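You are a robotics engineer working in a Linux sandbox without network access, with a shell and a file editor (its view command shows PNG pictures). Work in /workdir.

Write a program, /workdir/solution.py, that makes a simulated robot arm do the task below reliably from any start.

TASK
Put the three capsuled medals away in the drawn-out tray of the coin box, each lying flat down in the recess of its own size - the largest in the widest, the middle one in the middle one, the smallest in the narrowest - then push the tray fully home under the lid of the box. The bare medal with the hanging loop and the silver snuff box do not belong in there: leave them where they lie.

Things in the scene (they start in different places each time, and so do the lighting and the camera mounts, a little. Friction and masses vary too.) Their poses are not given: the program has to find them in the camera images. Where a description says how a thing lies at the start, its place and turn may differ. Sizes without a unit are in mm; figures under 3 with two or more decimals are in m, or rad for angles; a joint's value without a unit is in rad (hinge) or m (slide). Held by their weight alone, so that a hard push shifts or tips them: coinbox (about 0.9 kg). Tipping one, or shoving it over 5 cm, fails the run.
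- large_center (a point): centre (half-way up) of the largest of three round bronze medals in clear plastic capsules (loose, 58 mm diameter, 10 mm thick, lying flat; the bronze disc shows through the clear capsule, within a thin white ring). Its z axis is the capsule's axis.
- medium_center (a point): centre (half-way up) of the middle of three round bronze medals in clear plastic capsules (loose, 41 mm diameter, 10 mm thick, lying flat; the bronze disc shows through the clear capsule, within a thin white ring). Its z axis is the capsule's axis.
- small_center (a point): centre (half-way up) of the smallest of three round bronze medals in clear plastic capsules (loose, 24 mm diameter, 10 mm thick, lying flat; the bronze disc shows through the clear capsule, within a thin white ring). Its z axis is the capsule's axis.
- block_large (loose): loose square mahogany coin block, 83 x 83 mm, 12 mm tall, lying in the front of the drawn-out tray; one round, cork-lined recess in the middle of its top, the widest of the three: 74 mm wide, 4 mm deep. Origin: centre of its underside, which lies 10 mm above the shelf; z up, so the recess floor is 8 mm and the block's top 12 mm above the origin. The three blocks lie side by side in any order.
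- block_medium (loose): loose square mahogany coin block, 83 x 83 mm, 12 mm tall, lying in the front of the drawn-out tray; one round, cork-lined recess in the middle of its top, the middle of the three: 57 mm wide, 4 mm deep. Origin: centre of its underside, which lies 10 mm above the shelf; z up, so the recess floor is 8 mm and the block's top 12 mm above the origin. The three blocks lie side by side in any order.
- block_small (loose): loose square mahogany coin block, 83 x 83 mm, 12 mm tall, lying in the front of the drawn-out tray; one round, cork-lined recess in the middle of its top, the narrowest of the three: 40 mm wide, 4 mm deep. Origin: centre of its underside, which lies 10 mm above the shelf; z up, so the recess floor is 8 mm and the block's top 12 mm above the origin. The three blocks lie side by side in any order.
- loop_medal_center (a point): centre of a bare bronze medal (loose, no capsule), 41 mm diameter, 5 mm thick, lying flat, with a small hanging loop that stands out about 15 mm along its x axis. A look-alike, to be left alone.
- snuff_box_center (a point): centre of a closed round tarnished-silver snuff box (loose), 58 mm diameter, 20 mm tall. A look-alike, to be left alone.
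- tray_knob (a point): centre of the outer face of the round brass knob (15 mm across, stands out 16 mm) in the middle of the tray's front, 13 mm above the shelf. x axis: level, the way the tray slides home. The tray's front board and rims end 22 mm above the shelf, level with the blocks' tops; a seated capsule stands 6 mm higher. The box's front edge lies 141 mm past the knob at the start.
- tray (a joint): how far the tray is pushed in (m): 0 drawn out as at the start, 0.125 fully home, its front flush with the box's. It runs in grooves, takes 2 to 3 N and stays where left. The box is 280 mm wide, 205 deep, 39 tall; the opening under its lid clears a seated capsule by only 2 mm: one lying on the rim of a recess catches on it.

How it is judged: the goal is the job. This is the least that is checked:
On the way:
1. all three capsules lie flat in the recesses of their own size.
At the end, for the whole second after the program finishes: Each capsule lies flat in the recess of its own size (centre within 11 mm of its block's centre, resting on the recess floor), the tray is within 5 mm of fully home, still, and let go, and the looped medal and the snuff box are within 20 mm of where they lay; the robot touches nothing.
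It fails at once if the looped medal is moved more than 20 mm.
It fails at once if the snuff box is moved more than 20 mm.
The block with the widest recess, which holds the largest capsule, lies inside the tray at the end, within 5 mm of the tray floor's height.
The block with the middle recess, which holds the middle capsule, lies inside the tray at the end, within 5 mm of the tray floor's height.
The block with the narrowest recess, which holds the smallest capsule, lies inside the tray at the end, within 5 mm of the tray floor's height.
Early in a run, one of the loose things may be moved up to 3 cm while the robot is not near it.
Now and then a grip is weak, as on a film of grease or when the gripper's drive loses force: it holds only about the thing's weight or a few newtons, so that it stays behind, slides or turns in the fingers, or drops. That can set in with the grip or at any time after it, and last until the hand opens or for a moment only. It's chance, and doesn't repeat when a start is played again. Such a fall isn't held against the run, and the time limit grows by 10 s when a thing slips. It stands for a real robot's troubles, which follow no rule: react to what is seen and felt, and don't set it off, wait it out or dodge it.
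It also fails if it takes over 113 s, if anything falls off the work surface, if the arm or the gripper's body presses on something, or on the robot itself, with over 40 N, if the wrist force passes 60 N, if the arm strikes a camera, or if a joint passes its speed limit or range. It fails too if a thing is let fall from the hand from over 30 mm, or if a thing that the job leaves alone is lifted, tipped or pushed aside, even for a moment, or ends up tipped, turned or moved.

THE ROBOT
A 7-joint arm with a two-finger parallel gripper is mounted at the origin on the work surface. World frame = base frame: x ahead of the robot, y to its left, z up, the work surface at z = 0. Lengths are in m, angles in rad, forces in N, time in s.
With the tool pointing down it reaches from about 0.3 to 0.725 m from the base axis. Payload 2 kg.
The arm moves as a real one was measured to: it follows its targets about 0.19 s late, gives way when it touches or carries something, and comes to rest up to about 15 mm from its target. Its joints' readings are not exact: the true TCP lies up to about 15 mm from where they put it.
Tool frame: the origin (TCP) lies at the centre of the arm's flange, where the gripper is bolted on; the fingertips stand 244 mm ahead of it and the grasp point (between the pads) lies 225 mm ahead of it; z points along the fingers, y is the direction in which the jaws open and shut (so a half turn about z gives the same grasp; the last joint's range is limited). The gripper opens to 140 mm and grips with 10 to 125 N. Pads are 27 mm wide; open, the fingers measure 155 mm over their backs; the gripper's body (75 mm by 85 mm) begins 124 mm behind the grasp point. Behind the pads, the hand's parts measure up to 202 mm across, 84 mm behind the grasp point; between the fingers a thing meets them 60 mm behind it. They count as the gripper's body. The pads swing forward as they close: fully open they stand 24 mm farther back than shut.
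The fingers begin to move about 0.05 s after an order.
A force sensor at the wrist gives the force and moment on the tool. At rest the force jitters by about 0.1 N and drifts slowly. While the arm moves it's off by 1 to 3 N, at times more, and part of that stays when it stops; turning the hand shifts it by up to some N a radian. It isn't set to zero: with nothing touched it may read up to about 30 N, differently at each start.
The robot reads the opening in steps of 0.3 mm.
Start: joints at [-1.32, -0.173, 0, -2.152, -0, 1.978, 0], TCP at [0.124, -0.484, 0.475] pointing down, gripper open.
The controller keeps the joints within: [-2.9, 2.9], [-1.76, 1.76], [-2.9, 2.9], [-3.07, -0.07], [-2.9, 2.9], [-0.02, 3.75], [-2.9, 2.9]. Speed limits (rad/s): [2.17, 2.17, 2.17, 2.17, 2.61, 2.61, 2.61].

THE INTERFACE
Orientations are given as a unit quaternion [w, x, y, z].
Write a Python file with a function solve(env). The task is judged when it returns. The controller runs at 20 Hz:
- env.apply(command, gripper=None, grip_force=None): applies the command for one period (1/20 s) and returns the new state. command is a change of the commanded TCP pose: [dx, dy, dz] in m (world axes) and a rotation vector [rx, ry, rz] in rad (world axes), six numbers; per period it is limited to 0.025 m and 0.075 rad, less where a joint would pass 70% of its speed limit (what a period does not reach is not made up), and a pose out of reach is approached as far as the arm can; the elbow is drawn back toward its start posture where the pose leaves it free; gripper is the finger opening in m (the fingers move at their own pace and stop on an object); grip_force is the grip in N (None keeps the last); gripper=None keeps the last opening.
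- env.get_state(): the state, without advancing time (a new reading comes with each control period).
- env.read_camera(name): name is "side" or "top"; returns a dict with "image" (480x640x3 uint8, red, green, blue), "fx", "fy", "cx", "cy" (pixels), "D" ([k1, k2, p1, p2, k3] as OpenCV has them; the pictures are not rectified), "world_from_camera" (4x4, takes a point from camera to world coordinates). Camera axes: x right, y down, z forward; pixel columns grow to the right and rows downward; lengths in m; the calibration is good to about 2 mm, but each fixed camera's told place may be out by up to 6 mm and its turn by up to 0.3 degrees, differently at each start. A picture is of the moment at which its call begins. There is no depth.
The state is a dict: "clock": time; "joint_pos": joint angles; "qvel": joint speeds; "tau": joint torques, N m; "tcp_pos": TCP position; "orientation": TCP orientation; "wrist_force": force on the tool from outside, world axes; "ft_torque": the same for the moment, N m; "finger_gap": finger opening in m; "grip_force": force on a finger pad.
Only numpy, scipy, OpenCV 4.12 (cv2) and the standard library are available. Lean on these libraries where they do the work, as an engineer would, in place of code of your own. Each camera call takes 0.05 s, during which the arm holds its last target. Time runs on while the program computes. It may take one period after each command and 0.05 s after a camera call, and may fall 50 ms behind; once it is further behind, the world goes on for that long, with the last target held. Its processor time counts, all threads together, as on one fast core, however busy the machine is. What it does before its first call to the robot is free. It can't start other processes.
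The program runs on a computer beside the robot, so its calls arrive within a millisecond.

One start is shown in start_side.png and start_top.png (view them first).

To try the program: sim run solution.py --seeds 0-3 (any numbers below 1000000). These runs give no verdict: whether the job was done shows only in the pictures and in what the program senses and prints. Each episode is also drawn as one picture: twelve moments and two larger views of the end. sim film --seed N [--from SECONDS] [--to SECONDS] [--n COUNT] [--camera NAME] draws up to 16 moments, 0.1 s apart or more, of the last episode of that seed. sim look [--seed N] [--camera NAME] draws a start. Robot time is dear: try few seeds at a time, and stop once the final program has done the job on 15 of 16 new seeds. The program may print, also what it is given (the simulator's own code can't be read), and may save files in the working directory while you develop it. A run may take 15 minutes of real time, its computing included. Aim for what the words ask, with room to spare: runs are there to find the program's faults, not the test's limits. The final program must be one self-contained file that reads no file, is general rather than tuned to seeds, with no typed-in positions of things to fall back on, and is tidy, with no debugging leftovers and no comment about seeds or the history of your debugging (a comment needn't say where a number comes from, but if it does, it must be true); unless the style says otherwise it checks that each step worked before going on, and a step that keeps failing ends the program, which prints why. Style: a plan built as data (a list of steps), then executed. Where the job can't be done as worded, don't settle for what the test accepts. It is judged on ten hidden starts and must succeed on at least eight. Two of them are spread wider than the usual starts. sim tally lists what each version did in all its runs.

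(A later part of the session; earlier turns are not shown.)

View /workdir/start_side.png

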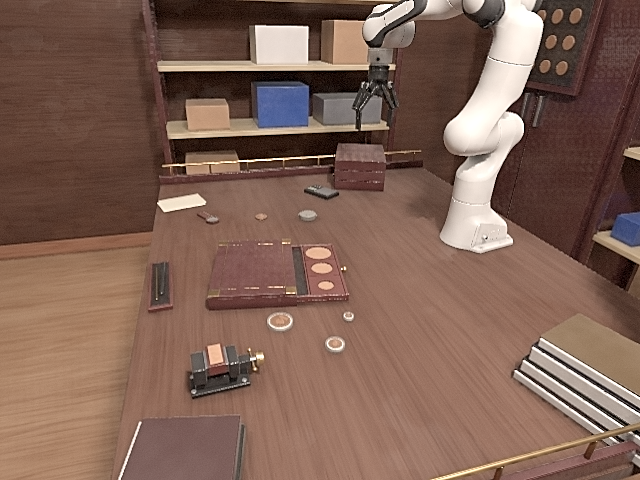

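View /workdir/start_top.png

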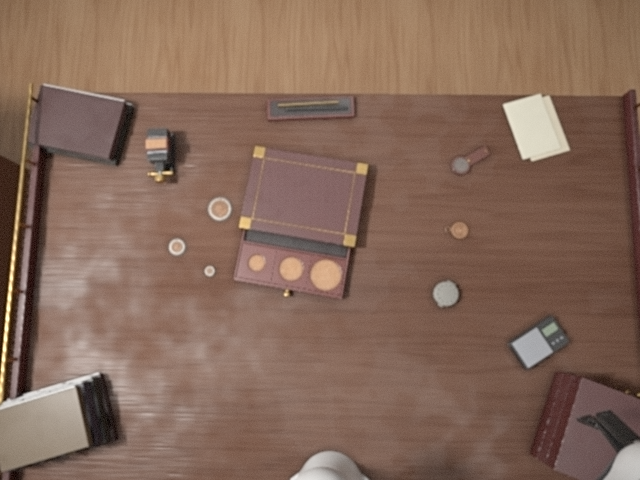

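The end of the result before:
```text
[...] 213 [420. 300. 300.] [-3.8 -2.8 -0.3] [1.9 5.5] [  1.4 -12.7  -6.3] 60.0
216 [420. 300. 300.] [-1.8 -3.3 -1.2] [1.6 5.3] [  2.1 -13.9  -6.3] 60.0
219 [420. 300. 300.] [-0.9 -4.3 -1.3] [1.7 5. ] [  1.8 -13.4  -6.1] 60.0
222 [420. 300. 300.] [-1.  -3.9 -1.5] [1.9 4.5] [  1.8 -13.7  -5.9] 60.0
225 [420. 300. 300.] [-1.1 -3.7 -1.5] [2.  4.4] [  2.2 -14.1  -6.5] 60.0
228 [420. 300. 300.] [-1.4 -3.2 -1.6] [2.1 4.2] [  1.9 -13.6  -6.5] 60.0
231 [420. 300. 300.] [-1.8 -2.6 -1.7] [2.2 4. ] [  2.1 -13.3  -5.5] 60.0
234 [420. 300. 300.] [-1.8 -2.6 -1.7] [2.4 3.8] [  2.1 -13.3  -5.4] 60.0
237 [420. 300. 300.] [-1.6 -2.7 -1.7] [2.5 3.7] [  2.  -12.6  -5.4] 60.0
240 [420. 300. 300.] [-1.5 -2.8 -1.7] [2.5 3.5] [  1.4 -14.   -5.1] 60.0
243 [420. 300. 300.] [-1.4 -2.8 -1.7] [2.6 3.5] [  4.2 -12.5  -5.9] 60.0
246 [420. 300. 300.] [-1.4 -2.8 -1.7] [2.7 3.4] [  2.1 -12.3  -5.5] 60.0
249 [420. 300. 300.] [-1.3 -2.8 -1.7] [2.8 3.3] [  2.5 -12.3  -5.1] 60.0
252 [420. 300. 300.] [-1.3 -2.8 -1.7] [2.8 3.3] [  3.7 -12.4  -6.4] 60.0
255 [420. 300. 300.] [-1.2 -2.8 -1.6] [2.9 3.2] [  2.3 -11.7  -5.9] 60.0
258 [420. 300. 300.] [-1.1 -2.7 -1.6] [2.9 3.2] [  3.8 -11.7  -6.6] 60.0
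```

```bash
cd /workdir; cat > solution.py <<'E'
"""Seat three capsuled medals in the tray of a coin box, then push the tray home.

Things are located with the top camera while the arm is drawn back; heights are found by
touch. Camera and arm disagree by more than a recess forgives, so every capsule that is set
down and then seen again also serves to measure that disagreement (see HandEye).
"""
from collections import deque, namedtuple
from functools import partial
from itertools import permutations

import cv2
import numpy as np
from scipy.ndimage import map_coordinates
from scipy.optimize import least_squares
from scipy.spatial.transform import Rotation

# Capsules: outer radius, mid radius of the white ring, radius of the matching recess.
Size = namedtuple("Size", "radius ring recess")
SIZES = {
    "large": Size(0.029, 0.0247, 0.037),
    "medium": Size(0.0205, 0.0162, 0.0285),
    "small": Size(0.012, 0.0087, 0.020),
}
CAPSULE_HEIGHT = 0.010
SEATED_WITHIN = 0.006  # a recess leaves 8 mm all round

# Box frame: origin in the middle of the lid, x the way the tray slides home.
BOX_HALF = np.array([0.1025, 0.140])
LID_Z, BLOCK_Z, RECESS_Z, TRAY_FLOOR_Z, KNOB_Z = 0.039, 0.022, 0.018, 0.010, 0.013
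BRASS_CORNERS = np.array([[1, 1], [1, -1], [-1, -1], [-1, 1]]) * [0.0895, 0.127]
TRAY_TRAVEL, TRAY_HALF_WIDTH = 0.125, 0.132
BLOCK_SLOTS = np.array([[-0.177, y] for y in (-0.084, 0.0, 0.084)])
BLOCK_HALF = 0.0415
KNOB_OUT = 0.010  # from the tray's front to the middle of the knob's head
HOME_WITHIN = 0.0025

# Hand
TIP_LENGTH, PAD_HALF_WIDTH, FINGER_THICKNESS = 0.244, 0.0135, 0.012
GRIP_FORCE, TOUCH_FORCE = 30.0, 4.0
PERIOD, LAG_PERIODS = 0.05, 4
TRAVEL_Z = 0.065
# Fingertip places at which the arm hides little from the top camera, best first.
LOOKOUTS = [(0.30, 0.0, 0.075), (0.17, -0.28, 0.17), (0.17, 0.28, 0.17)]

# Plan view of the desk; rows run along x, columns along y.
MAP_ORIGIN, MAP_CELL, MAP_SHAPE = np.array([0.12, -0.64]), 0.002, (410, 640)


class StepFailed(Exception):
    """An attempt went wrong; the message says how."""


def unit(angle):
    return np.stack([np.cos(angle), np.sin(angle)], axis=-1)


def rot2(angle):
    return np.array([unit(angle), unit(angle + np.pi / 2)]).T


def bearing(xy):
    return np.arctan2(xy[1], xy[0])


def grid(origin, cell, shape):
    return origin + cell * np.moveaxis(np.indices(shape), 0, -1)


MAP_XY = grid(MAP_ORIGIN, MAP_CELL, MAP_SHAPE)


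def map_at(layer, xy):
    """Values of a plan-view layer at world points."""
    cells = np.moveaxis((np.asarray(xy) - MAP_ORIGIN) / MAP_CELL, -1, 0)
    return map_coordinates(layer, cells, order=1, mode="nearest")


def shifted(layer, xy):
    """A plan-view layer in which each cell holds the value found xy away from it."""
    move = np.float32([[1, 0, xy[1] / MAP_CELL], [0, 1, xy[0] / MAP_CELL]])
    return cv2.warpAffine(layer, move, layer.shape[::-1], borderMode=cv2.BORDER_REPLICATE,
                          flags=cv2.INTER_LINEAR | cv2.WARP_INVERSE_MAP)


def peak(layer):
    cell = np.unravel_index(np.argmax(layer), layer.shape)
    return MAP_XY[cell], float(layer[cell])


def draw_disc(layer, xy, radius, value):
    row, col = np.round((xy - MAP_ORIGIN) / MAP_CELL).astype(int)
    cv2.circle(layer, (int(col), int(row)), round(radius / MAP_CELL), value, -1)


def draw_polygon(layer, corners, value):
    cells = np.round((corners - MAP_ORIGIN) / MAP_CELL).astype(np.int32)
    cv2.fillConvexPoly(layer, np.ascontiguousarray(cells[:, ::-1]), value)


# ---------------------------------------------------------------- seeing

class Picture:
    """The mean of some frames of one camera, sampled at world points."""

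    def __init__(self, frames):
        self.image = np.mean([f["image"] for f in frames], axis=0, dtype=np.float32)
        self.camera = frames[0]
        self.pose = np.asarray(self.camera["world_from_camera"])

    def sample(self, xy, z):
        """Log colours at a 2-D array of points on the level z."""
        cam, turn = self.camera, self.pose[:3, :3]
        ray = (xy - self.pose[:2, 3]) @ turn[:2] + (z - self.pose[2, 3]) * turn[2]
        u, v = ray[..., 0] / ray[..., 2], ray[..., 1] / ray[..., 2]
        k1, k2, p1, p2, k3 = cam["D"]
        r2 = u * u + v * v
        gain = 1 + r2 * (k1 + r2 * (k2 + r2 * k3))
        col = cam["cx"] + cam["fx"] * (u * gain + 2 * p1 * u * v + p2 * (r2 + 2 * u * u))
        row = cam["cy"] + cam["fy"] * (v * gain + 2 * p2 * u * v + p1 * (r2 + 2 * v * v))
        rgb = cv2.remap(self.image, np.float32(col), np.float32(row), cv2.INTER_CUBIC,
                        borderMode=cv2.BORDER_REPLICATE)
        return np.log(np.maximum(rgb, 0) + 10)

    def relevel(self, xy, z_from, z_to):
        """Where the line of sight through a point on one level meets another level."""
        eye = self.pose[:3, 3]
        return eye[:2] + (xy - eye[:2]) * (eye[2] - z_to) / (eye[2] - z_from)


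def whiteness(colours):
    return np.ascontiguousarray(colours[..., 2])


def yellowness(colours):
    return colours[..., 1] - colours[..., 2]


def warmth(colours):
    return colours[..., 0] - colours[..., 2]


def all_round(layer, radius, others):
    """How surely, in every direction, a layer is higher at one radius than at the others."""
    total, squares, rays = 0, 0, unit(np.arange(12) * np.pi / 6)
    for ray in rays:
        step = shifted(layer, radius * ray) - np.max([shifted(layer, r * ray) for r in others], axis=0)
        total, squares = total + step, squares + step * step
    mean = total / len(rays)
    return mean - np.sqrt(np.maximum(squares / len(rays) - mean * mean, 0))


def fit_circle(picture, centre, z, radius, response):
    """Centre of the circle of about this radius along which response(colours on rays) peaks."""
    rays = unit(np.linspace(0, 2 * np.pi, 48, endpoint=False))
    radii = radius + np.linspace(-0.005, 0.005, 41)
    for _ in range(2):
        colours = picture.sample(centre + rays[:, None] * radii[:, None], z)
        points = centre + rays * radii[np.argmax(response(colours), axis=1), None]
        fit = least_squares(lambda c: np.linalg.norm(points - c[:2], axis=1) - c[2],
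                            [*centre, radius], loss="cauchy", f_scale=0.0007, x_scale=0.001)
        centre = fit.x[:2]
    return centre


def falling_edge(colours):
    return -cv2.Sobel(cv2.blur(colours[..., 0] + colours[..., 1], (9, 1)), -1, 1, 0)


def brass_spot(picture, centre, z, reach):
    """Centroid of the yellow patch near a point, and its contrast."""
    cells = round(2 * reach / 0.001) + 1
    xy = grid(centre - reach, 0.001, (cells, cells))
    colours = np.exp(picture.sample(xy, z))
    gold = cv2.GaussianBlur(yellowness(colours), (0, 0), 1.5)
    gold -= np.median(gold)
    core = cv2.morphologyEx(gold, cv2.MORPH_OPEN, np.ones((7, 7), np.uint8))
    weight = np.clip(core / max(core.max(), 1e-6) - 0.35, 0, 0.3) + 1e-9
    return np.tensordot(weight, xy, 2) / weight.sum(), core.max()


class Box:
    """Pose of the coin box, from the four brass corners of its lid."""

    def __init__(self, picture, before=None):
        if before is None or not self._fit(picture, before.world(BRASS_CORNERS)):
            if not self._fit(picture, self._search(picture)):
                raise StepFailed("the coin box is not to be seen")

    def world(self, xy):
        return self.centre + np.asarray(xy) @ rot2(self.angle).T

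    def local(self, xy):
        return (xy - self.centre) @ rot2(self.angle)

    def rectangle(self, x0, x1, half_width):
        return self.world([[x0, -half_width], [x1, -half_width], [x1, half_width], [x0, half_width]])

    @staticmethod
    def _search(picture):
        gold = yellowness(picture.sample(MAP_XY, LID_Z))
        gold = cv2.blur(gold, (9, 9)) - cv2.blur(gold, (31, 31))
        found = []
        for angle in np.radians(np.arange(-75, 76, 2.5)):
            corners = BRASS_CORNERS @ rot2(angle).T
            centre, score = peak(np.min([shifted(gold, c) for c in corners], axis=0))
            found.append((score, centre + corners))
        return max(found, key=lambda f: f[0])[1]

    def _fit(self, picture, guesses):
        spots, contrasts = zip(*(brass_spot(picture, g, LID_Z, 0.024) for g in guesses))
        self.centre = np.mean(spots, axis=0)
        moments = (spots - self.centre).T @ BRASS_CORNERS
        self.angle = np.arctan2(moments[1, 0] - moments[0, 1], np.trace(moments))
        return min(contrasts) > 10 and np.abs(self.world(BRASS_CORNERS) - spots).max() < 0.004


class Scene:
    """What one picture from the top camera shows."""

    def __init__(self, picture, before=None):
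        self.picture = picture
        self.box = Box(picture, before and before.box)
        self.tray_out = self._find_tray()
        self.plan = picture.sample(MAP_XY, CAPSULE_HEIGHT / 2)
        self.recesses, self.capsules = {}, {}
        if self.tray_out > TRAY_TRAVEL - 0.03:
            self.recesses = self._find_recesses()
            self.capsules = self._find_capsules()

    def floor(self, xy):
        """Height of the surface that a finger meets at a point."""
        x, y = self.box.local(xy)
        if abs(x) < BOX_HALF[0] and abs(y) < BOX_HALF[1]:
            return LID_Z
        if -BOX_HALF[0] - self.tray_out < x < 0 and abs(y) < TRAY_HALF_WIDTH:
            behind_blocks = x > BLOCK_SLOTS[0, 0] + BLOCK_HALF + TRAY_TRAVEL - self.tray_out
            return TRAY_FLOOR_Z if behind_blocks else BLOCK_Z
        return 0.0

    def miss(self, name):
        """Distance of a capsule from the middle of its recess."""
        if name not in self.capsules or name not in self.recesses:
            return np.inf
        return np.linalg.norm(self.capsules[name] - self.recesses[name])

    def _find_tray(self):
        """How far the tray stands out of the box, from its knob."""
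        outs = np.arange(-0.004, TRAY_TRAVEL + 0.008, 0.001)
        across = np.arange(-0.020, 0.0205, 0.001)
        strip = np.stack(np.meshgrid(-BOX_HALF[0] - KNOB_OUT - outs, across, indexing="ij"), axis=-1)
        gold = cv2.blur(yellowness(np.exp(self.picture.sample(self.box.world(strip), KNOB_Z))), (7, 7))
        middle = len(across) // 2
        score = gold[:, middle] - np.maximum(gold[:, middle - 14], gold[:, middle + 14])
        knob, contrast = brass_spot(self.picture, self.box.world(strip[np.argmax(score), middle]),
                                    KNOB_Z, 0.013)
        if contrast < 6:
            raise StepFailed("the tray's knob is not to be seen")
        return -self.box.local(knob)[0] - BOX_HALF[0] - KNOB_OUT

    def _find_recesses(self):
        """Match the three cork discs to the three slots of the tray."""
        z = (BLOCK_Z + RECESS_Z) / 2
        rays = unit(np.linspace(0, 2 * np.pi, 32, endpoint=False))
        slots = BLOCK_SLOTS + [TRAY_TRAVEL - self.tray_out, 0]
        shifts = grid(np.array([-0.008, -0.006]), 0.002, (22, 7)).reshape(-1, 2)
        found = {}
        for index, slot in enumerate(slots):
            centres = self.box.world(slot + shifts)
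            for name, size in SIZES.items():
                inner, outer = (self.picture.sample(centres[:, None] + (size.recess + d) * rays, z)
                                for d in (-0.003, 0.003))
                scores = np.percentile((inner - outer)[..., :2].mean(axis=-1), 35, axis=1)
                found[name, index] = scores.max(), centres[np.argmax(scores)]
        order = max(permutations(range(3)), key=lambda o: sum(found[k][0] for k in zip(SIZES, o)))
        return {name: fit_circle(self.picture, found[name, index][1], z, SIZES[name].recess, falling_edge)
                for name, index in zip(SIZES, order) if found[name, index][0] > 0.08}

    def _find_capsules(self):
        """A capsule is a white ring of the right size round a bronze middle."""
        white, warm, found = whiteness(self.plan), warmth(self.plan), {}
        for name, size in SIZES.items():
            score = all_round(white, size.ring, (size.ring - 0.007, size.ring + 0.0075))
            middle = cv2.blur(warm, (3, 3))
            rim = np.mean([shifted(warm, size.ring * ray) for ray in unit(np.arange(6) * np.pi / 3)], axis=0)
            score[middle - rim < 0.04] = 0
            for other, (xy, _) in found.items():
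                draw_disc(score, xy, SIZES[other].radius, 0)
            xy, best = peak(score)
            if best > 0.08:
                found[name] = xy, best
        capsules = {}
        for name, (xy, _) in found.items():
            xy = fit_circle(self.picture, xy, CAPSULE_HEIGHT / 2, SIZES[name].ring, whiteness)
            floor = self.floor(self.picture.relevel(xy, CAPSULE_HEIGHT / 2, BLOCK_Z))
            floor = RECESS_Z if floor == BLOCK_Z else floor
            capsules[name] = self.picture.relevel(xy, CAPSULE_HEIGHT / 2, floor + CAPSULE_HEIGHT / 2)
        self.scores = {n: round(f[1], 2) for n, f in found.items()}
        return capsules

    def obstacles(self, ignore):
        """Plan views: heights of the known things but one capsule, and a mask of other clutter."""
        heights = np.zeros(MAP_SHAPE, np.float32)
        front = -BOX_HALF[0] - self.tray_out
        draw_polygon(heights, self.box.rectangle(front, 0, TRAY_HALF_WIDTH), BLOCK_Z)
        draw_polygon(heights, self.box.rectangle(-BOX_HALF[0], *BOX_HALF), LID_Z)
        draw_disc(heights, self.box.world([front - KNOB_OUT, 0]), 0.009, BLOCK_Z)
        known = np.uint8(heights > 0)
        for name, xy in self.capsules.items():
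            draw_disc(known, xy, SIZES[name].radius + 0.002, 1)
            if name != ignore:
                draw_disc(heights, xy, SIZES[name].radius, self.floor(xy) + CAPSULE_HEIGHT)
        known = cv2.dilate(known, np.ones((9, 9), np.uint8)) > 0

        bronze, grey = self.plan[..., 0] + yellowness(self.plan), -warmth(self.plan)
        for layer, radius, extent, height in ((bronze, 0.0205, 0.034, 0.005), (grey, 0.029, 0.034, 0.020)):
            score = all_round(cv2.blur(layer, (2, 2)), radius - 0.006, [radius + 0.007])
            xy, _ = peak(np.where(known, 0, score))
            draw_disc(heights, xy, extent, height)

        levels = np.uint8(np.clip(self.plan * 70 - 140, 0, 255))
        contrast = (np.float32(levels) - cv2.medianBlur(levels, 71)) / 70
        clutter = np.abs(cv2.GaussianBlur(contrast, (0, 0), 2)).max(axis=-1) > 0.28
        return heights, clutter & ~known


def room(blocked):
    """Plan view of the distance to the nearest blocked cell."""
    return cv2.distanceTransform(np.uint8(~blocked), cv2.DIST_L2, 5) * MAP_CELL


# ---------------------------------------------------------------- camera to arm

Grasp = namedtuple("Grasp", "hand jaw capsule")  # hand as the arm reads it, capsule as seen


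class HandEye:
    """Estimate of (place as the camera sees it) - (place as the arm reads it) over the desk.

    Closing jaws centre a capsule along their own direction and keep its offset across it, so
    one transfer gives two linear measurements. They are weighed robustly, because a capsule
    can shift unnoticed.
    """
    NOISE = 0.0012

    def __init__(self):
        self.rows, self.values = [], []
        self.mean, self.cov = np.zeros(12), np.eye(12)

    @staticmethod
    def basis(xy):
        """Errors of the camera (shift, scale, turn) and of the arm (turning with its base)."""
        x, y = xy - [0.5, 0.0]
        polar, reach = rot2(bearing(xy)), np.linalg.norm(xy) - 0.5
        return np.hstack([0.005 * np.eye(2), 0.004 * np.array([[x, -y], [y, x]]),
                          0.003 * np.array([[x, y], [-y, x]]), 0.005 * polar,
                          0.015 * reach * polar, 0.001 * rot2(3 * bearing(xy))])

    def to_arm(self, xy):
        return xy - self.basis(xy) @ self.mean

    def spread(self, rows):
        """Standard deviation of a linear function of the errors, along its worst direction."""
        rows = np.atleast_2d(rows)
        return np.sqrt(np.linalg.eigvalsh(rows @ self.cov @ rows.T)[-1])

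    def transfer_rows(self, start, start_jaw, end, end_jaw):
        """How the errors move a capsule that is carried from start to end, along and across the jaws."""
        rows = rot2(end_jaw).T @ self.basis(end)
        rows[1] -= unit(start_jaw + np.pi / 2) @ self.basis(start)
        return rows

    def learn(self, pick, place):
        values = (place.capsule - place.hand) @ rot2(place.jaw)
        values[1] -= (pick.capsule - pick.hand) @ unit(pick.jaw + np.pi / 2)
        self.rows.extend(self.transfer_rows(pick.capsule, pick.jaw, place.capsule, place.jaw))
        self.values.extend(values)
        rows, values = np.array(self.rows), np.array(self.values)
        noise = self.NOISE * np.tile([1.0, 1.5], len(values) // 2)
        weights = noise ** -2
        for _ in range(15):
            self.cov = np.linalg.inv(np.eye(12) + (rows.T * weights) @ rows)
            self.mean = self.cov @ (rows.T * weights) @ values
            weights = 1 / (noise ** 2 + (values - rows @ self.mean) ** 2 / 3)


# ---------------------------------------------------------------- moving

def tips_back(gap):
    """How far the fingertips stand back from where they are when shut."""
    return 0.1 * (np.sqrt(1 - 0.049 ** 2) - np.sqrt(1 - (gap / 0.2 - 0.049) ** 2))


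def pointing_down(jaw):
    return Rotation.from_euler("xz", [np.pi, jaw + np.pi / 2])


class Arm:
    """Steers the point between the shut fingertips, hand pointing down, jaws along an angle."""

    def __init__(self, env):
        self.env = env
        self._read(env.get_state())
        self.sent_pos, self.sent_rot = np.array(self.state["tcp_pos"]), self.rot
        self.goal = self.sent_pos - [0, 0, TIP_LENGTH]
        self.jaw = bearing(self.rot.apply([1, 0, 0])) - np.pi / 2
        self.trim, self.turn_trim = np.zeros(3), np.zeros(3)
        self.recent = deque([self.goal], maxlen=LAG_PERIODS + 1)
        self.opening = self.gap

    def _read(self, state):
        self.state = state
        self.rot = Rotation.from_quat(np.roll(state["orientation"], -1))
        self.tip = state["tcp_pos"] + self.rot.apply([0, 0, TIP_LENGTH])
        self.force, self.gap = np.array(state["wrist_force"]), state["finger_gap"]

    def step(self, goal=None, correct=(0, 0, 0)):
        """One period. Along the axes in correct, the tracking error is integrated away."""
        if goal is not None:
            self.goal = np.array(goal, float)
        self.recent.append(self.goal)
        self.trim += 0.14 * np.multiply(correct, np.clip(self.recent[0] - self.tip, -0.008, 0.008))
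        self.trim = np.clip(self.trim, -0.03, 0.03)
        pos, rot = self.goal + self.trim + [0, 0, TIP_LENGTH], pointing_down(self.jaw)
        command = np.r_[pos - self.sent_pos, (rot * self.sent_rot.inv()).as_rotvec()]
        command[:3] *= 0.024 / max(0.024, np.linalg.norm(command[:3]))
        self.sent_pos, self.sent_rot = self.sent_pos + command[:3], rot
        self._read(self.env.apply(command, gripper=self.opening, grip_force=GRIP_FORCE))

    def hold(self, periods, correct=(0, 0, 0)):
        """Stay put; returns the mean wrist force."""
        forces = []
        for _ in range(periods):
            self.step(correct=correct)
            forces.append(self.force)
        return np.mean(forces, axis=0)

    def nearest_jaw(self, jaw, xy):
        """The equivalent jaw angle that takes the least turning and suits the last joint."""
        options = jaw + np.pi * np.arange(-4, 5)
        options = options[np.abs(options + np.pi / 2 - bearing(xy)) < 2.3]
        return options[np.argmin(np.abs(options - self.jaw))]

    def travel(self, points, jaw=None, speed=0.36, watch=None):
        """Pass through points with rounded corners and smooth ends; watch is called every period."""
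        points = np.vstack([self.goal, points])
        turn = 0.0 if jaw is None else jaw - self.jaw
        along = np.r_[0, np.cumsum(np.linalg.norm(np.diff(points, axis=0), axis=1) + 1e-9)]
        swing = abs(turn - bearing(points[-1]) + bearing(points[0]))
        periods = int(max(along[-1] / speed, abs(turn) / 1.3, swing / 1.5) / PERIOD) + 1
        window = np.hanning(11 if along[-1] > 0.08 else 7)[1:-1]
        share = np.clip(np.arange(1 - len(window), periods + len(window)) / periods, 0, 1)
        path = [np.interp(share * along[-1], along, axis) for axis in points.T] + [self.jaw + share * turn]
        for *goal, self.jaw in zip(*(np.convolve(p, window / window.sum(), "valid") for p in path)):
            self.step(goal)
            if watch:
                watch()

    def rise(self, z=TRAVEL_Z):
        if self.goal[2] < z - 0.001:
            self.travel([[*self.goal[:2], z]], speed=0.2)

    def settle(self, within=0.002):
        self.hold(LAG_PERIODS)
        for _ in range(30):
            self.step(correct=(1, 1, 1))
            if np.linalg.norm((self.goal - self.tip)[:2]) < within:
                return
        if np.linalg.norm((self.goal - self.tip)[:2]) > 0.008:
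            raise StepFailed("the arm does not reach its target")

    def touch_down(self, expected, doubt):
        """Descend until the hand meets something; returns the height that the arm reads there."""
        forces = deque([self.force[2]], maxlen=10)
        speed = 0.0
        while self.tip[2] > expected - doubt - 0.012:
            speed = min(speed + 0.02, np.clip(4 * (self.goal[2] - expected - doubt), 0.018, 0.08))
            self.step(self.goal - [0, 0, speed * PERIOD], correct=(1, 1, 0))
            if self.force[2] - np.median(forces) > TOUCH_FORCE + 30 * (speed - 0.018):
                self.step([*self.goal[:2], self.tip[2]])
                self.recent.extend([self.goal] * LAG_PERIODS)
                return self.goal[2]
            forces.append(self.force[2])
            if self.goal[2] < self.tip[2] - 0.03:
                break
        raise StepFailed("no surface was felt under the hand")

    def hover(self, z, within=0.001):
        """Come to rest at a height just above a surface."""
        self.step([*self.goal[:2], z])
        self.hold(LAG_PERIODS)
        for _ in range(20):
            if abs(self.tip[2] - z) < within and np.linalg.norm((self.goal - self.tip)[:2]) < 2 * within:
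                break
            self.step(correct=(1, 1, 1))

    def set_fingers(self, opening):
        """Move the fingers and wait until they stop."""
        self.opening = opening
        gaps = deque(maxlen=3)
        self.hold(2)
        for _ in range(30):
            self.step()
            gaps.append(self.gap)
            if len(gaps) == gaps.maxlen and np.ptp(gaps) < 0.0005:
                break


# ---------------------------------------------------------------- the job

class Job:
    def __init__(self, env):
        self.env, self.arm, self.hand_eye = env, Arm(env), HandEye()
        self.scene = None
        self.table_reading = None  # height that the arm reads with shut tips on the desk
        self.failed_picks = {name: [] for name in SIZES}

    def look(self, wanted=()):
        """Draw the arm back and take in the scene, from another lookout if something is hidden."""
        arm, problem = self.arm, None
        arm.rise()
        for lookout in LOOKOUTS:
            points = [lookout] if lookout is LOOKOUTS[0] else [(0.32, 0.0, lookout[2]), lookout]
            arm.travel(points, jaw=arm.nearest_jaw(arm.jaw, lookout))
            arm.hold(2)
            try:
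                self.scene = Scene(Picture([self.env.read_camera("top") for _ in range(3)]), self.scene)
                unseen = [name for name in wanted if np.isinf(self.scene.miss(name))]
                problem = unseen and StepFailed(f"the {unseen[0]} capsule or its recess is not to be seen")
            except StepFailed as failure:
                problem = failure
            if not problem:
                break
        if lookout is not LOOKOUTS[0]:
            arm.travel([(0.32, 0.0, lookout[2]), LOOKOUTS[0]], jaw=arm.nearest_jaw(arm.jaw, LOOKOUTS[0]))
        if problem:
            raise problem

    def touch(self, floor):
        """Feel for a surface of known height; returns the arm's reading at contact."""
        level = floor - tips_back(self.arm.gap)
        if self.table_reading is None:
            return self.arm.touch_down(level, doubt=0.016)
        return self.arm.touch_down(level + self.table_reading, doubt=0.006)

    def choose_grasps(self, name, heights, clutter):
        """Jaw angles for picking and placing, and the opening, that leave most room for error."""
        scene, eye, radius = self.scene, self.hand_eye, SIZES[name].radius
        start, end = scene.capsules[name], scene.recesses[name]
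        jaws = np.radians(np.arange(0, 180, 7.5))

        def clearance(free, xy, jaw, margin):
            along = radius + np.linspace(0, margin + FINGER_THICKNESS, 5)
            across = np.linspace(-PAD_HALF_WIDTH, PAD_HALF_WIDTH, 5)
            footprint = np.stack(np.meshgrid(np.r_[along, -along], across), axis=-1)
            return map_at(free, xy + footprint @ rot2(jaw).T).min()

        def risk(distance, spread):
            return np.exp(-distance / (0.6 * spread + 0.001))

        floor = scene.floor(start)
        free, uncluttered = room(heights > floor + 0.003), room(clutter & (floor == 0))
        spread = eye.spread(eye.basis(start))
        picks = []
        for jaw in jaws:
            along = eye.spread(unit(jaw) @ eye.basis(start))
            cost, margin = min((risk(m, along) + 0.5 * m + risk(clearance(free, start, jaw, m), spread)
                                + 0.3 * risk(clearance(uncluttered, start, jaw, m), spread), m)
                               for m in np.arange(0.008, 0.027, 0.003))
            cost += sum(0.1 * np.cos(jaw - failed) ** 2 for failed in self.failed_picks[name])
            picks.append((cost, self.arm.nearest_jaw(jaw, start), margin))

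        free, spread = room(heights > BLOCK_Z + 0.003), eye.spread(eye.basis(end))
        place_risks = [risk(clearance(free, end, jaw, 0.006), spread) for jaw in jaws]
        options = []
        for pick_cost, pick_jaw, margin in picks:
            for place_risk, jaw in zip(place_risks, jaws):
                turn = (jaw - pick_jaw + np.pi / 2) % np.pi - np.pi / 2
                if abs(pick_jaw + turn + np.pi / 2 - bearing(end)) > 2.6:
                    continue
                if eye.rows:
                    aim = 20 * eye.spread(eye.transfer_rows(start, pick_jaw, end, pick_jaw + turn))
                else:
                    aim = 0.2 * np.cos(turn) ** 2  # a quarter turn shows the error in both directions
                effort = 0.004 * (abs(pick_jaw - self.arm.jaw) + abs(turn))
                options.append((pick_cost + place_risk + aim + effort, pick_jaw, pick_jaw + turn, margin))
        _, pick_jaw, place_jaw, margin = min(options)
        return pick_jaw, place_jaw, 2 * (radius + margin)

    def choose_route(self, start, end, heights, clutter):
        """A corner for the carry that keeps it off places where a dropped capsule would do harm."""
        hazard = np.float32(room((heights > 0) & (heights != np.float32(BLOCK_Z)) | clutter) < 0.035)
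        corners = (start + end) / 2 + grid(np.array([-0.2, -0.2]), 0.025, (17, 17)).reshape(-1, 2)
        share = np.linspace(0, 1, 25)[:, None, None]
        cost = 0
        for point in (start, end):
            leg = point + share * (corners - point)
            reach = np.linalg.norm(leg, axis=-1)
            toll = 1 + 4 * map_at(hazard, leg) + 50 * ((reach < 0.32) | (reach > 0.70))
            cost = cost + toll.mean(axis=0) * np.linalg.norm(corners - point, axis=1)
        return corners[np.argmin(cost)]

    def check_grip(self, name):
        if abs(self.arm.gap - 2 * SIZES[name].radius) > 0.006:
            raise StepFailed(f"the {name} capsule is not in the fingers (gap {self.arm.gap * 1e3:.0f} mm)")

    def pick(self, name, jaw, opening):
        arm, xy = self.arm, self.scene.capsules[name]
        floor = self.scene.floor(xy)
        arm.opening = opening
        arm.travel([[*self.hand_eye.to_arm(xy), TRAVEL_Z]], jaw)
        arm.settle(0.003)
        contact = self.touch(floor)
        table_reading = contact + tips_back(arm.gap) - floor
        swing = tips_back(arm.gap) - tips_back(2 * SIZES[name].radius)
        arm.hover(contact + swing + (0.0025 if floor != BLOCK_Z else 0.0012))
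        arm.set_fingers(0.0)
        grasp = Grasp(arm.tip[:2], jaw, xy)
        self.failed_picks[name].append(jaw)
        self.check_grip(name)
        self.failed_picks[name].clear()
        self.table_reading = table_reading
        return grasp

    def place(self, name, pick, jaw, corner):
        """Carry the held capsule to its recess and let it go; returns where the hand was."""
        arm, eye, recess = self.arm, self.hand_eye, self.scene.recesses[name]
        off_centre = (eye.to_arm(pick.capsule) - pick.hand) @ unit(pick.jaw + np.pi / 2)
        target = eye.to_arm(recess) - off_centre * unit(jaw + np.pi / 2)
        level = self.table_reading + TRAVEL_Z - 0.010
        if np.linalg.norm(target - pick.hand) < 0.04:
            level, corner = self.table_reading + BLOCK_Z + 0.018, target
        arm.rise(max(level, arm.goal[2] + 0.012))
        arm.travel([[*corner, level], [*target, level]], jaw, speed=0.3, watch=partial(self.check_grip, name))
        arm.settle()
        self.check_grip(name)
        arm.hover(self.touch(BLOCK_Z) + 0.0008)
        self.check_grip(name)
        hand = arm.tip[:2]
        arm.set_fingers(2 * SIZES[name].radius + 0.012)
        return hand

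    def is_seated(self, name):
        return self.scene.miss(name) < SEATED_WITHIN

    def seat(self, name):
        if np.isinf(self.scene.miss(name)):
            return self.look([name])
        heights, clutter = self.scene.obstacles(ignore=name)
        pick_jaw, place_jaw, opening = self.choose_grasps(name, heights, clutter)
        corner = self.choose_route(self.scene.capsules[name], self.scene.recesses[name], heights, clutter)
        pick = self.pick(name, pick_jaw, opening)
        hand = self.place(name, pick, place_jaw, corner)
        self.look([name])
        if self.scene.miss(name) < 0.04:
            self.hand_eye.learn(pick, Grasp(hand, place_jaw, self.scene.capsules[name]))

    def is_shut(self):
        return self.scene.tray_out < HOME_WITHIN

    def shut(self):
        """Push on the tray's front with one finger on each side of the knob."""
        arm, box = self.arm, self.scene.box
        home = -BOX_HALF[0] - PAD_HALF_WIDTH
        start, slow, end = (self.hand_eye.to_arm(box.world([home + x, 0])) for x in
                            (-self.scene.tray_out - 0.022, -0.018, 0.005))
        ahead = unit(box.angle)
        arm.opening = 0.05
        arm.travel([[*start, TRAVEL_Z]], arm.nearest_jaw(box.angle + np.pi / 2, start))
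        arm.settle(0.003)
        z = self.touch(0.0) + 0.007
        arm.hover(z, within=0.002)
        idle = arm.hold(3)
        speed, loads = 0.0, deque(maxlen=12)
        while (end - arm.tip[:2]) @ ahead > 0 and (end - arm.goal[:2]) @ ahead > -0.02:
            speed = min(speed + 0.01, np.clip(3 * (slow - arm.goal[:2]) @ ahead, 0.015, 0.07))
            arm.step(arm.goal + [*(speed * PERIOD * ahead), 0], correct=(0.5, 0.5, 1))
            loads.append((idle - arm.force)[:2] @ ahead)
            if np.mean(list(loads)[-2:]) > 9:
                break
        arm.travel([[*(arm.tip[:2] - 0.025 * ahead), z + 0.004]], speed=0.15)
        self.look()

    def recover(self):
        """After a failed attempt: let go of anything still pinched, low down, and look again."""
        arm = self.arm
        if arm.opening == 0 and arm.gap > 0.004:
            if arm.goal[2] > TRAVEL_Z / 2:
                arm.hover(self.touch(self.scene.floor(arm.goal[:2])) + 0.001)
            arm.set_fingers(arm.gap + 0.016)
        self.look()


Step = namedtuple("Step", "title action is_done attempts")


def make_plan(job):
    def seating(title, attempts):
        return [Step(title.format(name), partial(job.seat, name), partial(job.is_seated, name), attempts)
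                for name in SIZES]

    return [
        Step("survey the desk", partial(job.look, SIZES), lambda: job.scene is not None, 2),
        *seating("seat the {} capsule", 6),
        *seating("make sure that the {} capsule is still seated", 2),
        Step("push the tray home", job.shut, job.is_shut, 3),
    ]


def execute(step, job):
    """Try a step until its check holds; returns why it was given up, or None."""
    reason = "its check does not hold"
    for _ in range(step.attempts):
        if step.is_done():
            return None
        try:
            step.action()
        except StepFailed as failure:
            reason = str(failure)
            print(f"{step.title}: {reason}")
            try:
                job.recover()
            except StepFailed as second:
                return f"{reason}, and then {second}"
    return None if step.is_done() else reason


def solve(env):
    cv2.setNumThreads(1)
    job = Job(env)
    for step in make_plan(job):
        reason = execute(step, job)
        if reason:
            print(f"Stopped, could not {step.title}: {reason}")
            return
    print("The three capsules are seated and the tray is home.")
E
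cat > tv.py <<'E'
import cv2,numpy as np,pickle,time,sys,glob
import solution as S
cv2.setNumThreads(1)
log,sh=pickle.load(open('d/ex1.pkl','rb'))
c=dict(sh[0]['top']);out=[]
for s in range(int(sys.argv[1]),int(sys.argv[2])):
    c['image']=cv2.imread(f'pics/look_{s}.png')[...,::-1]
    t=time.time()
    try: sc=S.Scene(S.Picture([c]))
    except S.StepFailed as e: print(s,e);continue
    t1=time.time();h,cl=sc.obstacles(None)
    print(s,round(t1-t,2),round(time.time()-t1,2),round(np.degrees(sc.box.angle)),sc.box.centre.round(2),round(sc.tray_out*1e3,1),sc.scores,[tuple((sc.box.local(v)*1e3).round().astype(int).tolist()) for v in sc.recesses.values()])
    im=np.uint8(np.clip(np.exp(sc.plan)-10,0,255))[...,::-1].copy()
    im[cl]=im[cl]//2+np.uint8([127,0,0])
    im[cv2.Canny(np.uint8(h*6000),10,20)>0]=(0,255,0)
    out.append(im[40:330,60:580])
while len(out)%4: out.append(out[0]*0)
cv2.imwrite('m1.png',np.vstack([np.hstack(out[i:i+4]) for i in range(0,min(len(out),24),4)]))
E
python3 tv.py 1 41
```

View /workdir/m1.png

```text
1 0.74 0.1 13 [0.69 0.02] 125.0 {'large': 0.37, 'medium': 0.35, 'small': 0.25} [(-178, 1), (-178, -84), (-178, 84)]
2 0.64 0.09 11 [0.74 0.  ] 124.6 {'large': 0.35, 'medium': 0.45, 'small': 0.21} [(-179, -2), (-179, 82), (-178, -85)]
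3 0.5 0.09 2 [ 0.76 -0.03] 127.4 {'large': 0.29, 'medium': 0.37, 'small': 0.3} [(-181, 84), (-180, -84), (-181, 0)]
4 0.52 0.09 -17 [ 0.7  -0.03] 124.0 {'large': 0.43, 'medium': 0.34, 'small': 0.31} [(-176, -84), (-177, 0), (-177, 83)]
5 0.51 0.1 -29 [ 0.7  -0.02] 128.4 {'large': 0.43, 'medium': 0.34, 'small': 0.3} [(-179, 85), (-179, 0), (-180, -85)]
6 0.67 0.09 14 [0.7  0.02] 128.6 {'large': 0.34, 'medium': 0.4, 'small': 0.27} [(-181, 86), (-181, 1), (-181, -84)]
7 0.62 0.11 4 [ 0.74 -0.06] 128.6 {'large': 0.29, 'medium': 0.34, 'small': 0.33} [(-182, -86), (-182, 0), (-181, 85)]
8 0.52 0.09 3 [ 0.71 -0.05] 129.0 {'large': 0.29, 'medium': 0.4, 'small': 0.31} [(-180, -85), (-181, 83), (-181, -1)]
9 0.49 0.09 -12 [0.69 0.04] 124.9 {'large': 0.23, 'medium': 0.38, 'small': 0.26} [(-177, 84), (-177, 0), (-178, -83)]
10 0.56 0.09 -23 [ 0.69 -0.08] 125.7 {'large': 0.35, 'medium': 0.39, 'small': 0.27} [(-178, -1), (-179, 83), (-179, -84)]
11 0.57 0.09 -2 [ 0.68 -0.06] 124.1 {'large': 0.39, 'medium': 0.41, 'small': 0.31} [(-177, 0), (-177, 83), (-177, -84)]
12 0.51 0.11 -34 [ 0.63 -0.07] 125.8 {'large': 0.25, 'medium': 0.39, 'small': 0.16} [(-179, -85), (-179, 0), (-179, 85)]
13 0.51 0.09 -2 [0.75 0.04] 127.6 {'large': 0.27, 'medium': 0.4, 'small': 0.32} [(-180, -85), (-180, 84), (-180, 0)]
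14 0.52 0.09 -13 [ 0.73 -0.13] 129.1 {'large': 0.44, 'medium': 0.36, 'small': 0.31} [(-182, 0), (-182, -85), (-182, 85)]
15 0.51 0.09 -23 [ 0.67 -0.04] 125.7 {'large': 0.3, 'medium': 0.17, 'small': 0.28} [(-178, -84), (-178, 84), (-178, -1)]
16 0.52 0.09 -19 [0.68 0.  ] 124.4 {'large': 0.26, 'medium': 0.48, 'small': 0.28} [(-179, -83), (-178, 0), (-178, 84)]
17 0.52 0.1 13 [0.73 0.01] 130.3 {'large': 0.36, 'medium': 0.41, 'small': 0.25} [(-183, 1), (-183, 86), (-182, -85)]
18 0.57 0.11 6 [0.75 0.07] 126.0 {'large': 0.3, 'medium': 0.42, 'small': 0.31} [(-180, -83), (-180, 1), (-179, 85)]
19 0.91 0.14 -18 [ 0.67 -0.07] 124.2 {'large': 0.38, 'medium': 0.29, 'small': 0.18} [(-179, -84), (-179, 0), (-179, 84)]
20 0.85 0.1 -8 [ 0.71 -0.07] 127.9 {'large': 0.38, 'medium': 0.37, 'small': 0.37} [(-181, 83), (-180, -1), (-180, -86)]
21 0.68 0.16 -20 [ 0.65 -0.01] 128.1 {'large': 0.27, 'medium': 0.34, 'small': 0.27} [(-181, -87), (-181, -2), (-181, 84)]
22 0.91 0.16 -17 [ 0.69 -0.03] 130.5 {'large': 0.39, 'medium': 0.46, 'small': 0.26} [(-183, -1), (-183, 86), (-183, -86)]
23 0.88 0.16 -9 [ 0.75 -0.12] 125.4 {'large': 0.35, 'medium': 0.41, 'small': 0.28} [(-179, -83), (-179, 0), (-180, 84)]
24 0.88 0.17 0 [ 0.71 -0.09] 126.4 {'large': 0.45, 'medium': 0.3, 'small': 0.29} [(-180, -1), (-180, 84), (-180, -85)]
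25 0.89 0.1 0 [ 0.75 -0.1 ] 123.9 {'large': 0.27, 'medium': 0.34, 'small': 0.24} [(-179, 2), (-178, -83), (-179, 86)]
26 0.57 0.09 3 [0.72 0.07] 125.5 {'large': 0.36, 'medium': 0.45, 'small': 0.32} [(-178, -1), (-178, -85), (-178, 83)]
27 0.73 0.14 -10 [ 0.74 -0.15] 125.4 {'large': 0.39, 'medium': 0.39, 'small': 0.28} [(-180, 0), (-180, 84), (-179, -84)]
28 0.71 0.09 -5 [ 0.65 -0.07] 125.9 {'large': 0.32, 'medium': 0.34, 'small': 0.25} [(-179, -83), (-178, 85), (-178, 0)]
29 0.55 0.1 11 [ 0.71 -0.09] 130.6 {'large': 0.3, 'medium': 0.41, 'small': 0.33} [(-183, -86), (-182, 1), (-182, 87)]
30 0.54 0.09 11 [0.67 0.04] 128.6 {'large': 0.24, 'medium': 0.34, 'small': 0.29} [(-181, 1), (-181, -85), (-180, 86)]
31 0.59 0.15 -5 [0.71 0.09] 125.7 {'large': 0.42, 'medium': 0.5, 'small': 0.29} [(-177, -1), (-178, 83), (-177, -86)]
32 0.88 0.14 4 [0.69 0.02] 130.3 {'large': 0.38, 'medium': 0.22, 'small': 0.14} [(-183, -86), (-183, 85), (-183, 0)]
33 the coin box is not to be seen
34 0.79 0.15 -8 [0.67 0.02] 123.5 {'large': 0.38, 'medium': 0.35, 'small': 0.25} [(-178, 84), (-177, 0), (-177, -83)]
35 0.61 0.11 12 [ 0.72 -0.03] 130.9 {'large': 0.33, 'medium': 0.33, 'small': 0.22} [(-182, 1), (-183, -85), (-182, 87)]
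36 0.62 0.09 11 [ 0.71 -0.02] 129.1 {'large': 0.32, 'medium': 0.37, 'small': 0.32} [(-181, -85), (-182, 0), (-182, 84)]
37 0.54 0.09 -16 [ 0.69 -0.09] 129.8 {'large': 0.43, 'medium': 0.41, 'small': 0.21} [(-181, 86), (-181, -85), (-181, 0)]
38 0.54 0.09 2 [ 0.75 -0.01] 127.2 {'large': 0.38, 'medium': 0.33, 'small': 0.27} [(-181, 2), (-181, -84), (-181, 85)]
39 0.54 0.1 -12 [0.68 0.11] 123.8 {'large': 0.18, 'medium': 0.36, 'small': 0.36} [(-178, -1), (-177, -84), (-178, 83)]
40 0.54 0.1 -4 [ 0.69 -0.02] 126.5 {'large': 0.36, 'medium': 0.35, 'small': 0.29} [(-179, 0), (-179, -84), (-179, 85)]
```

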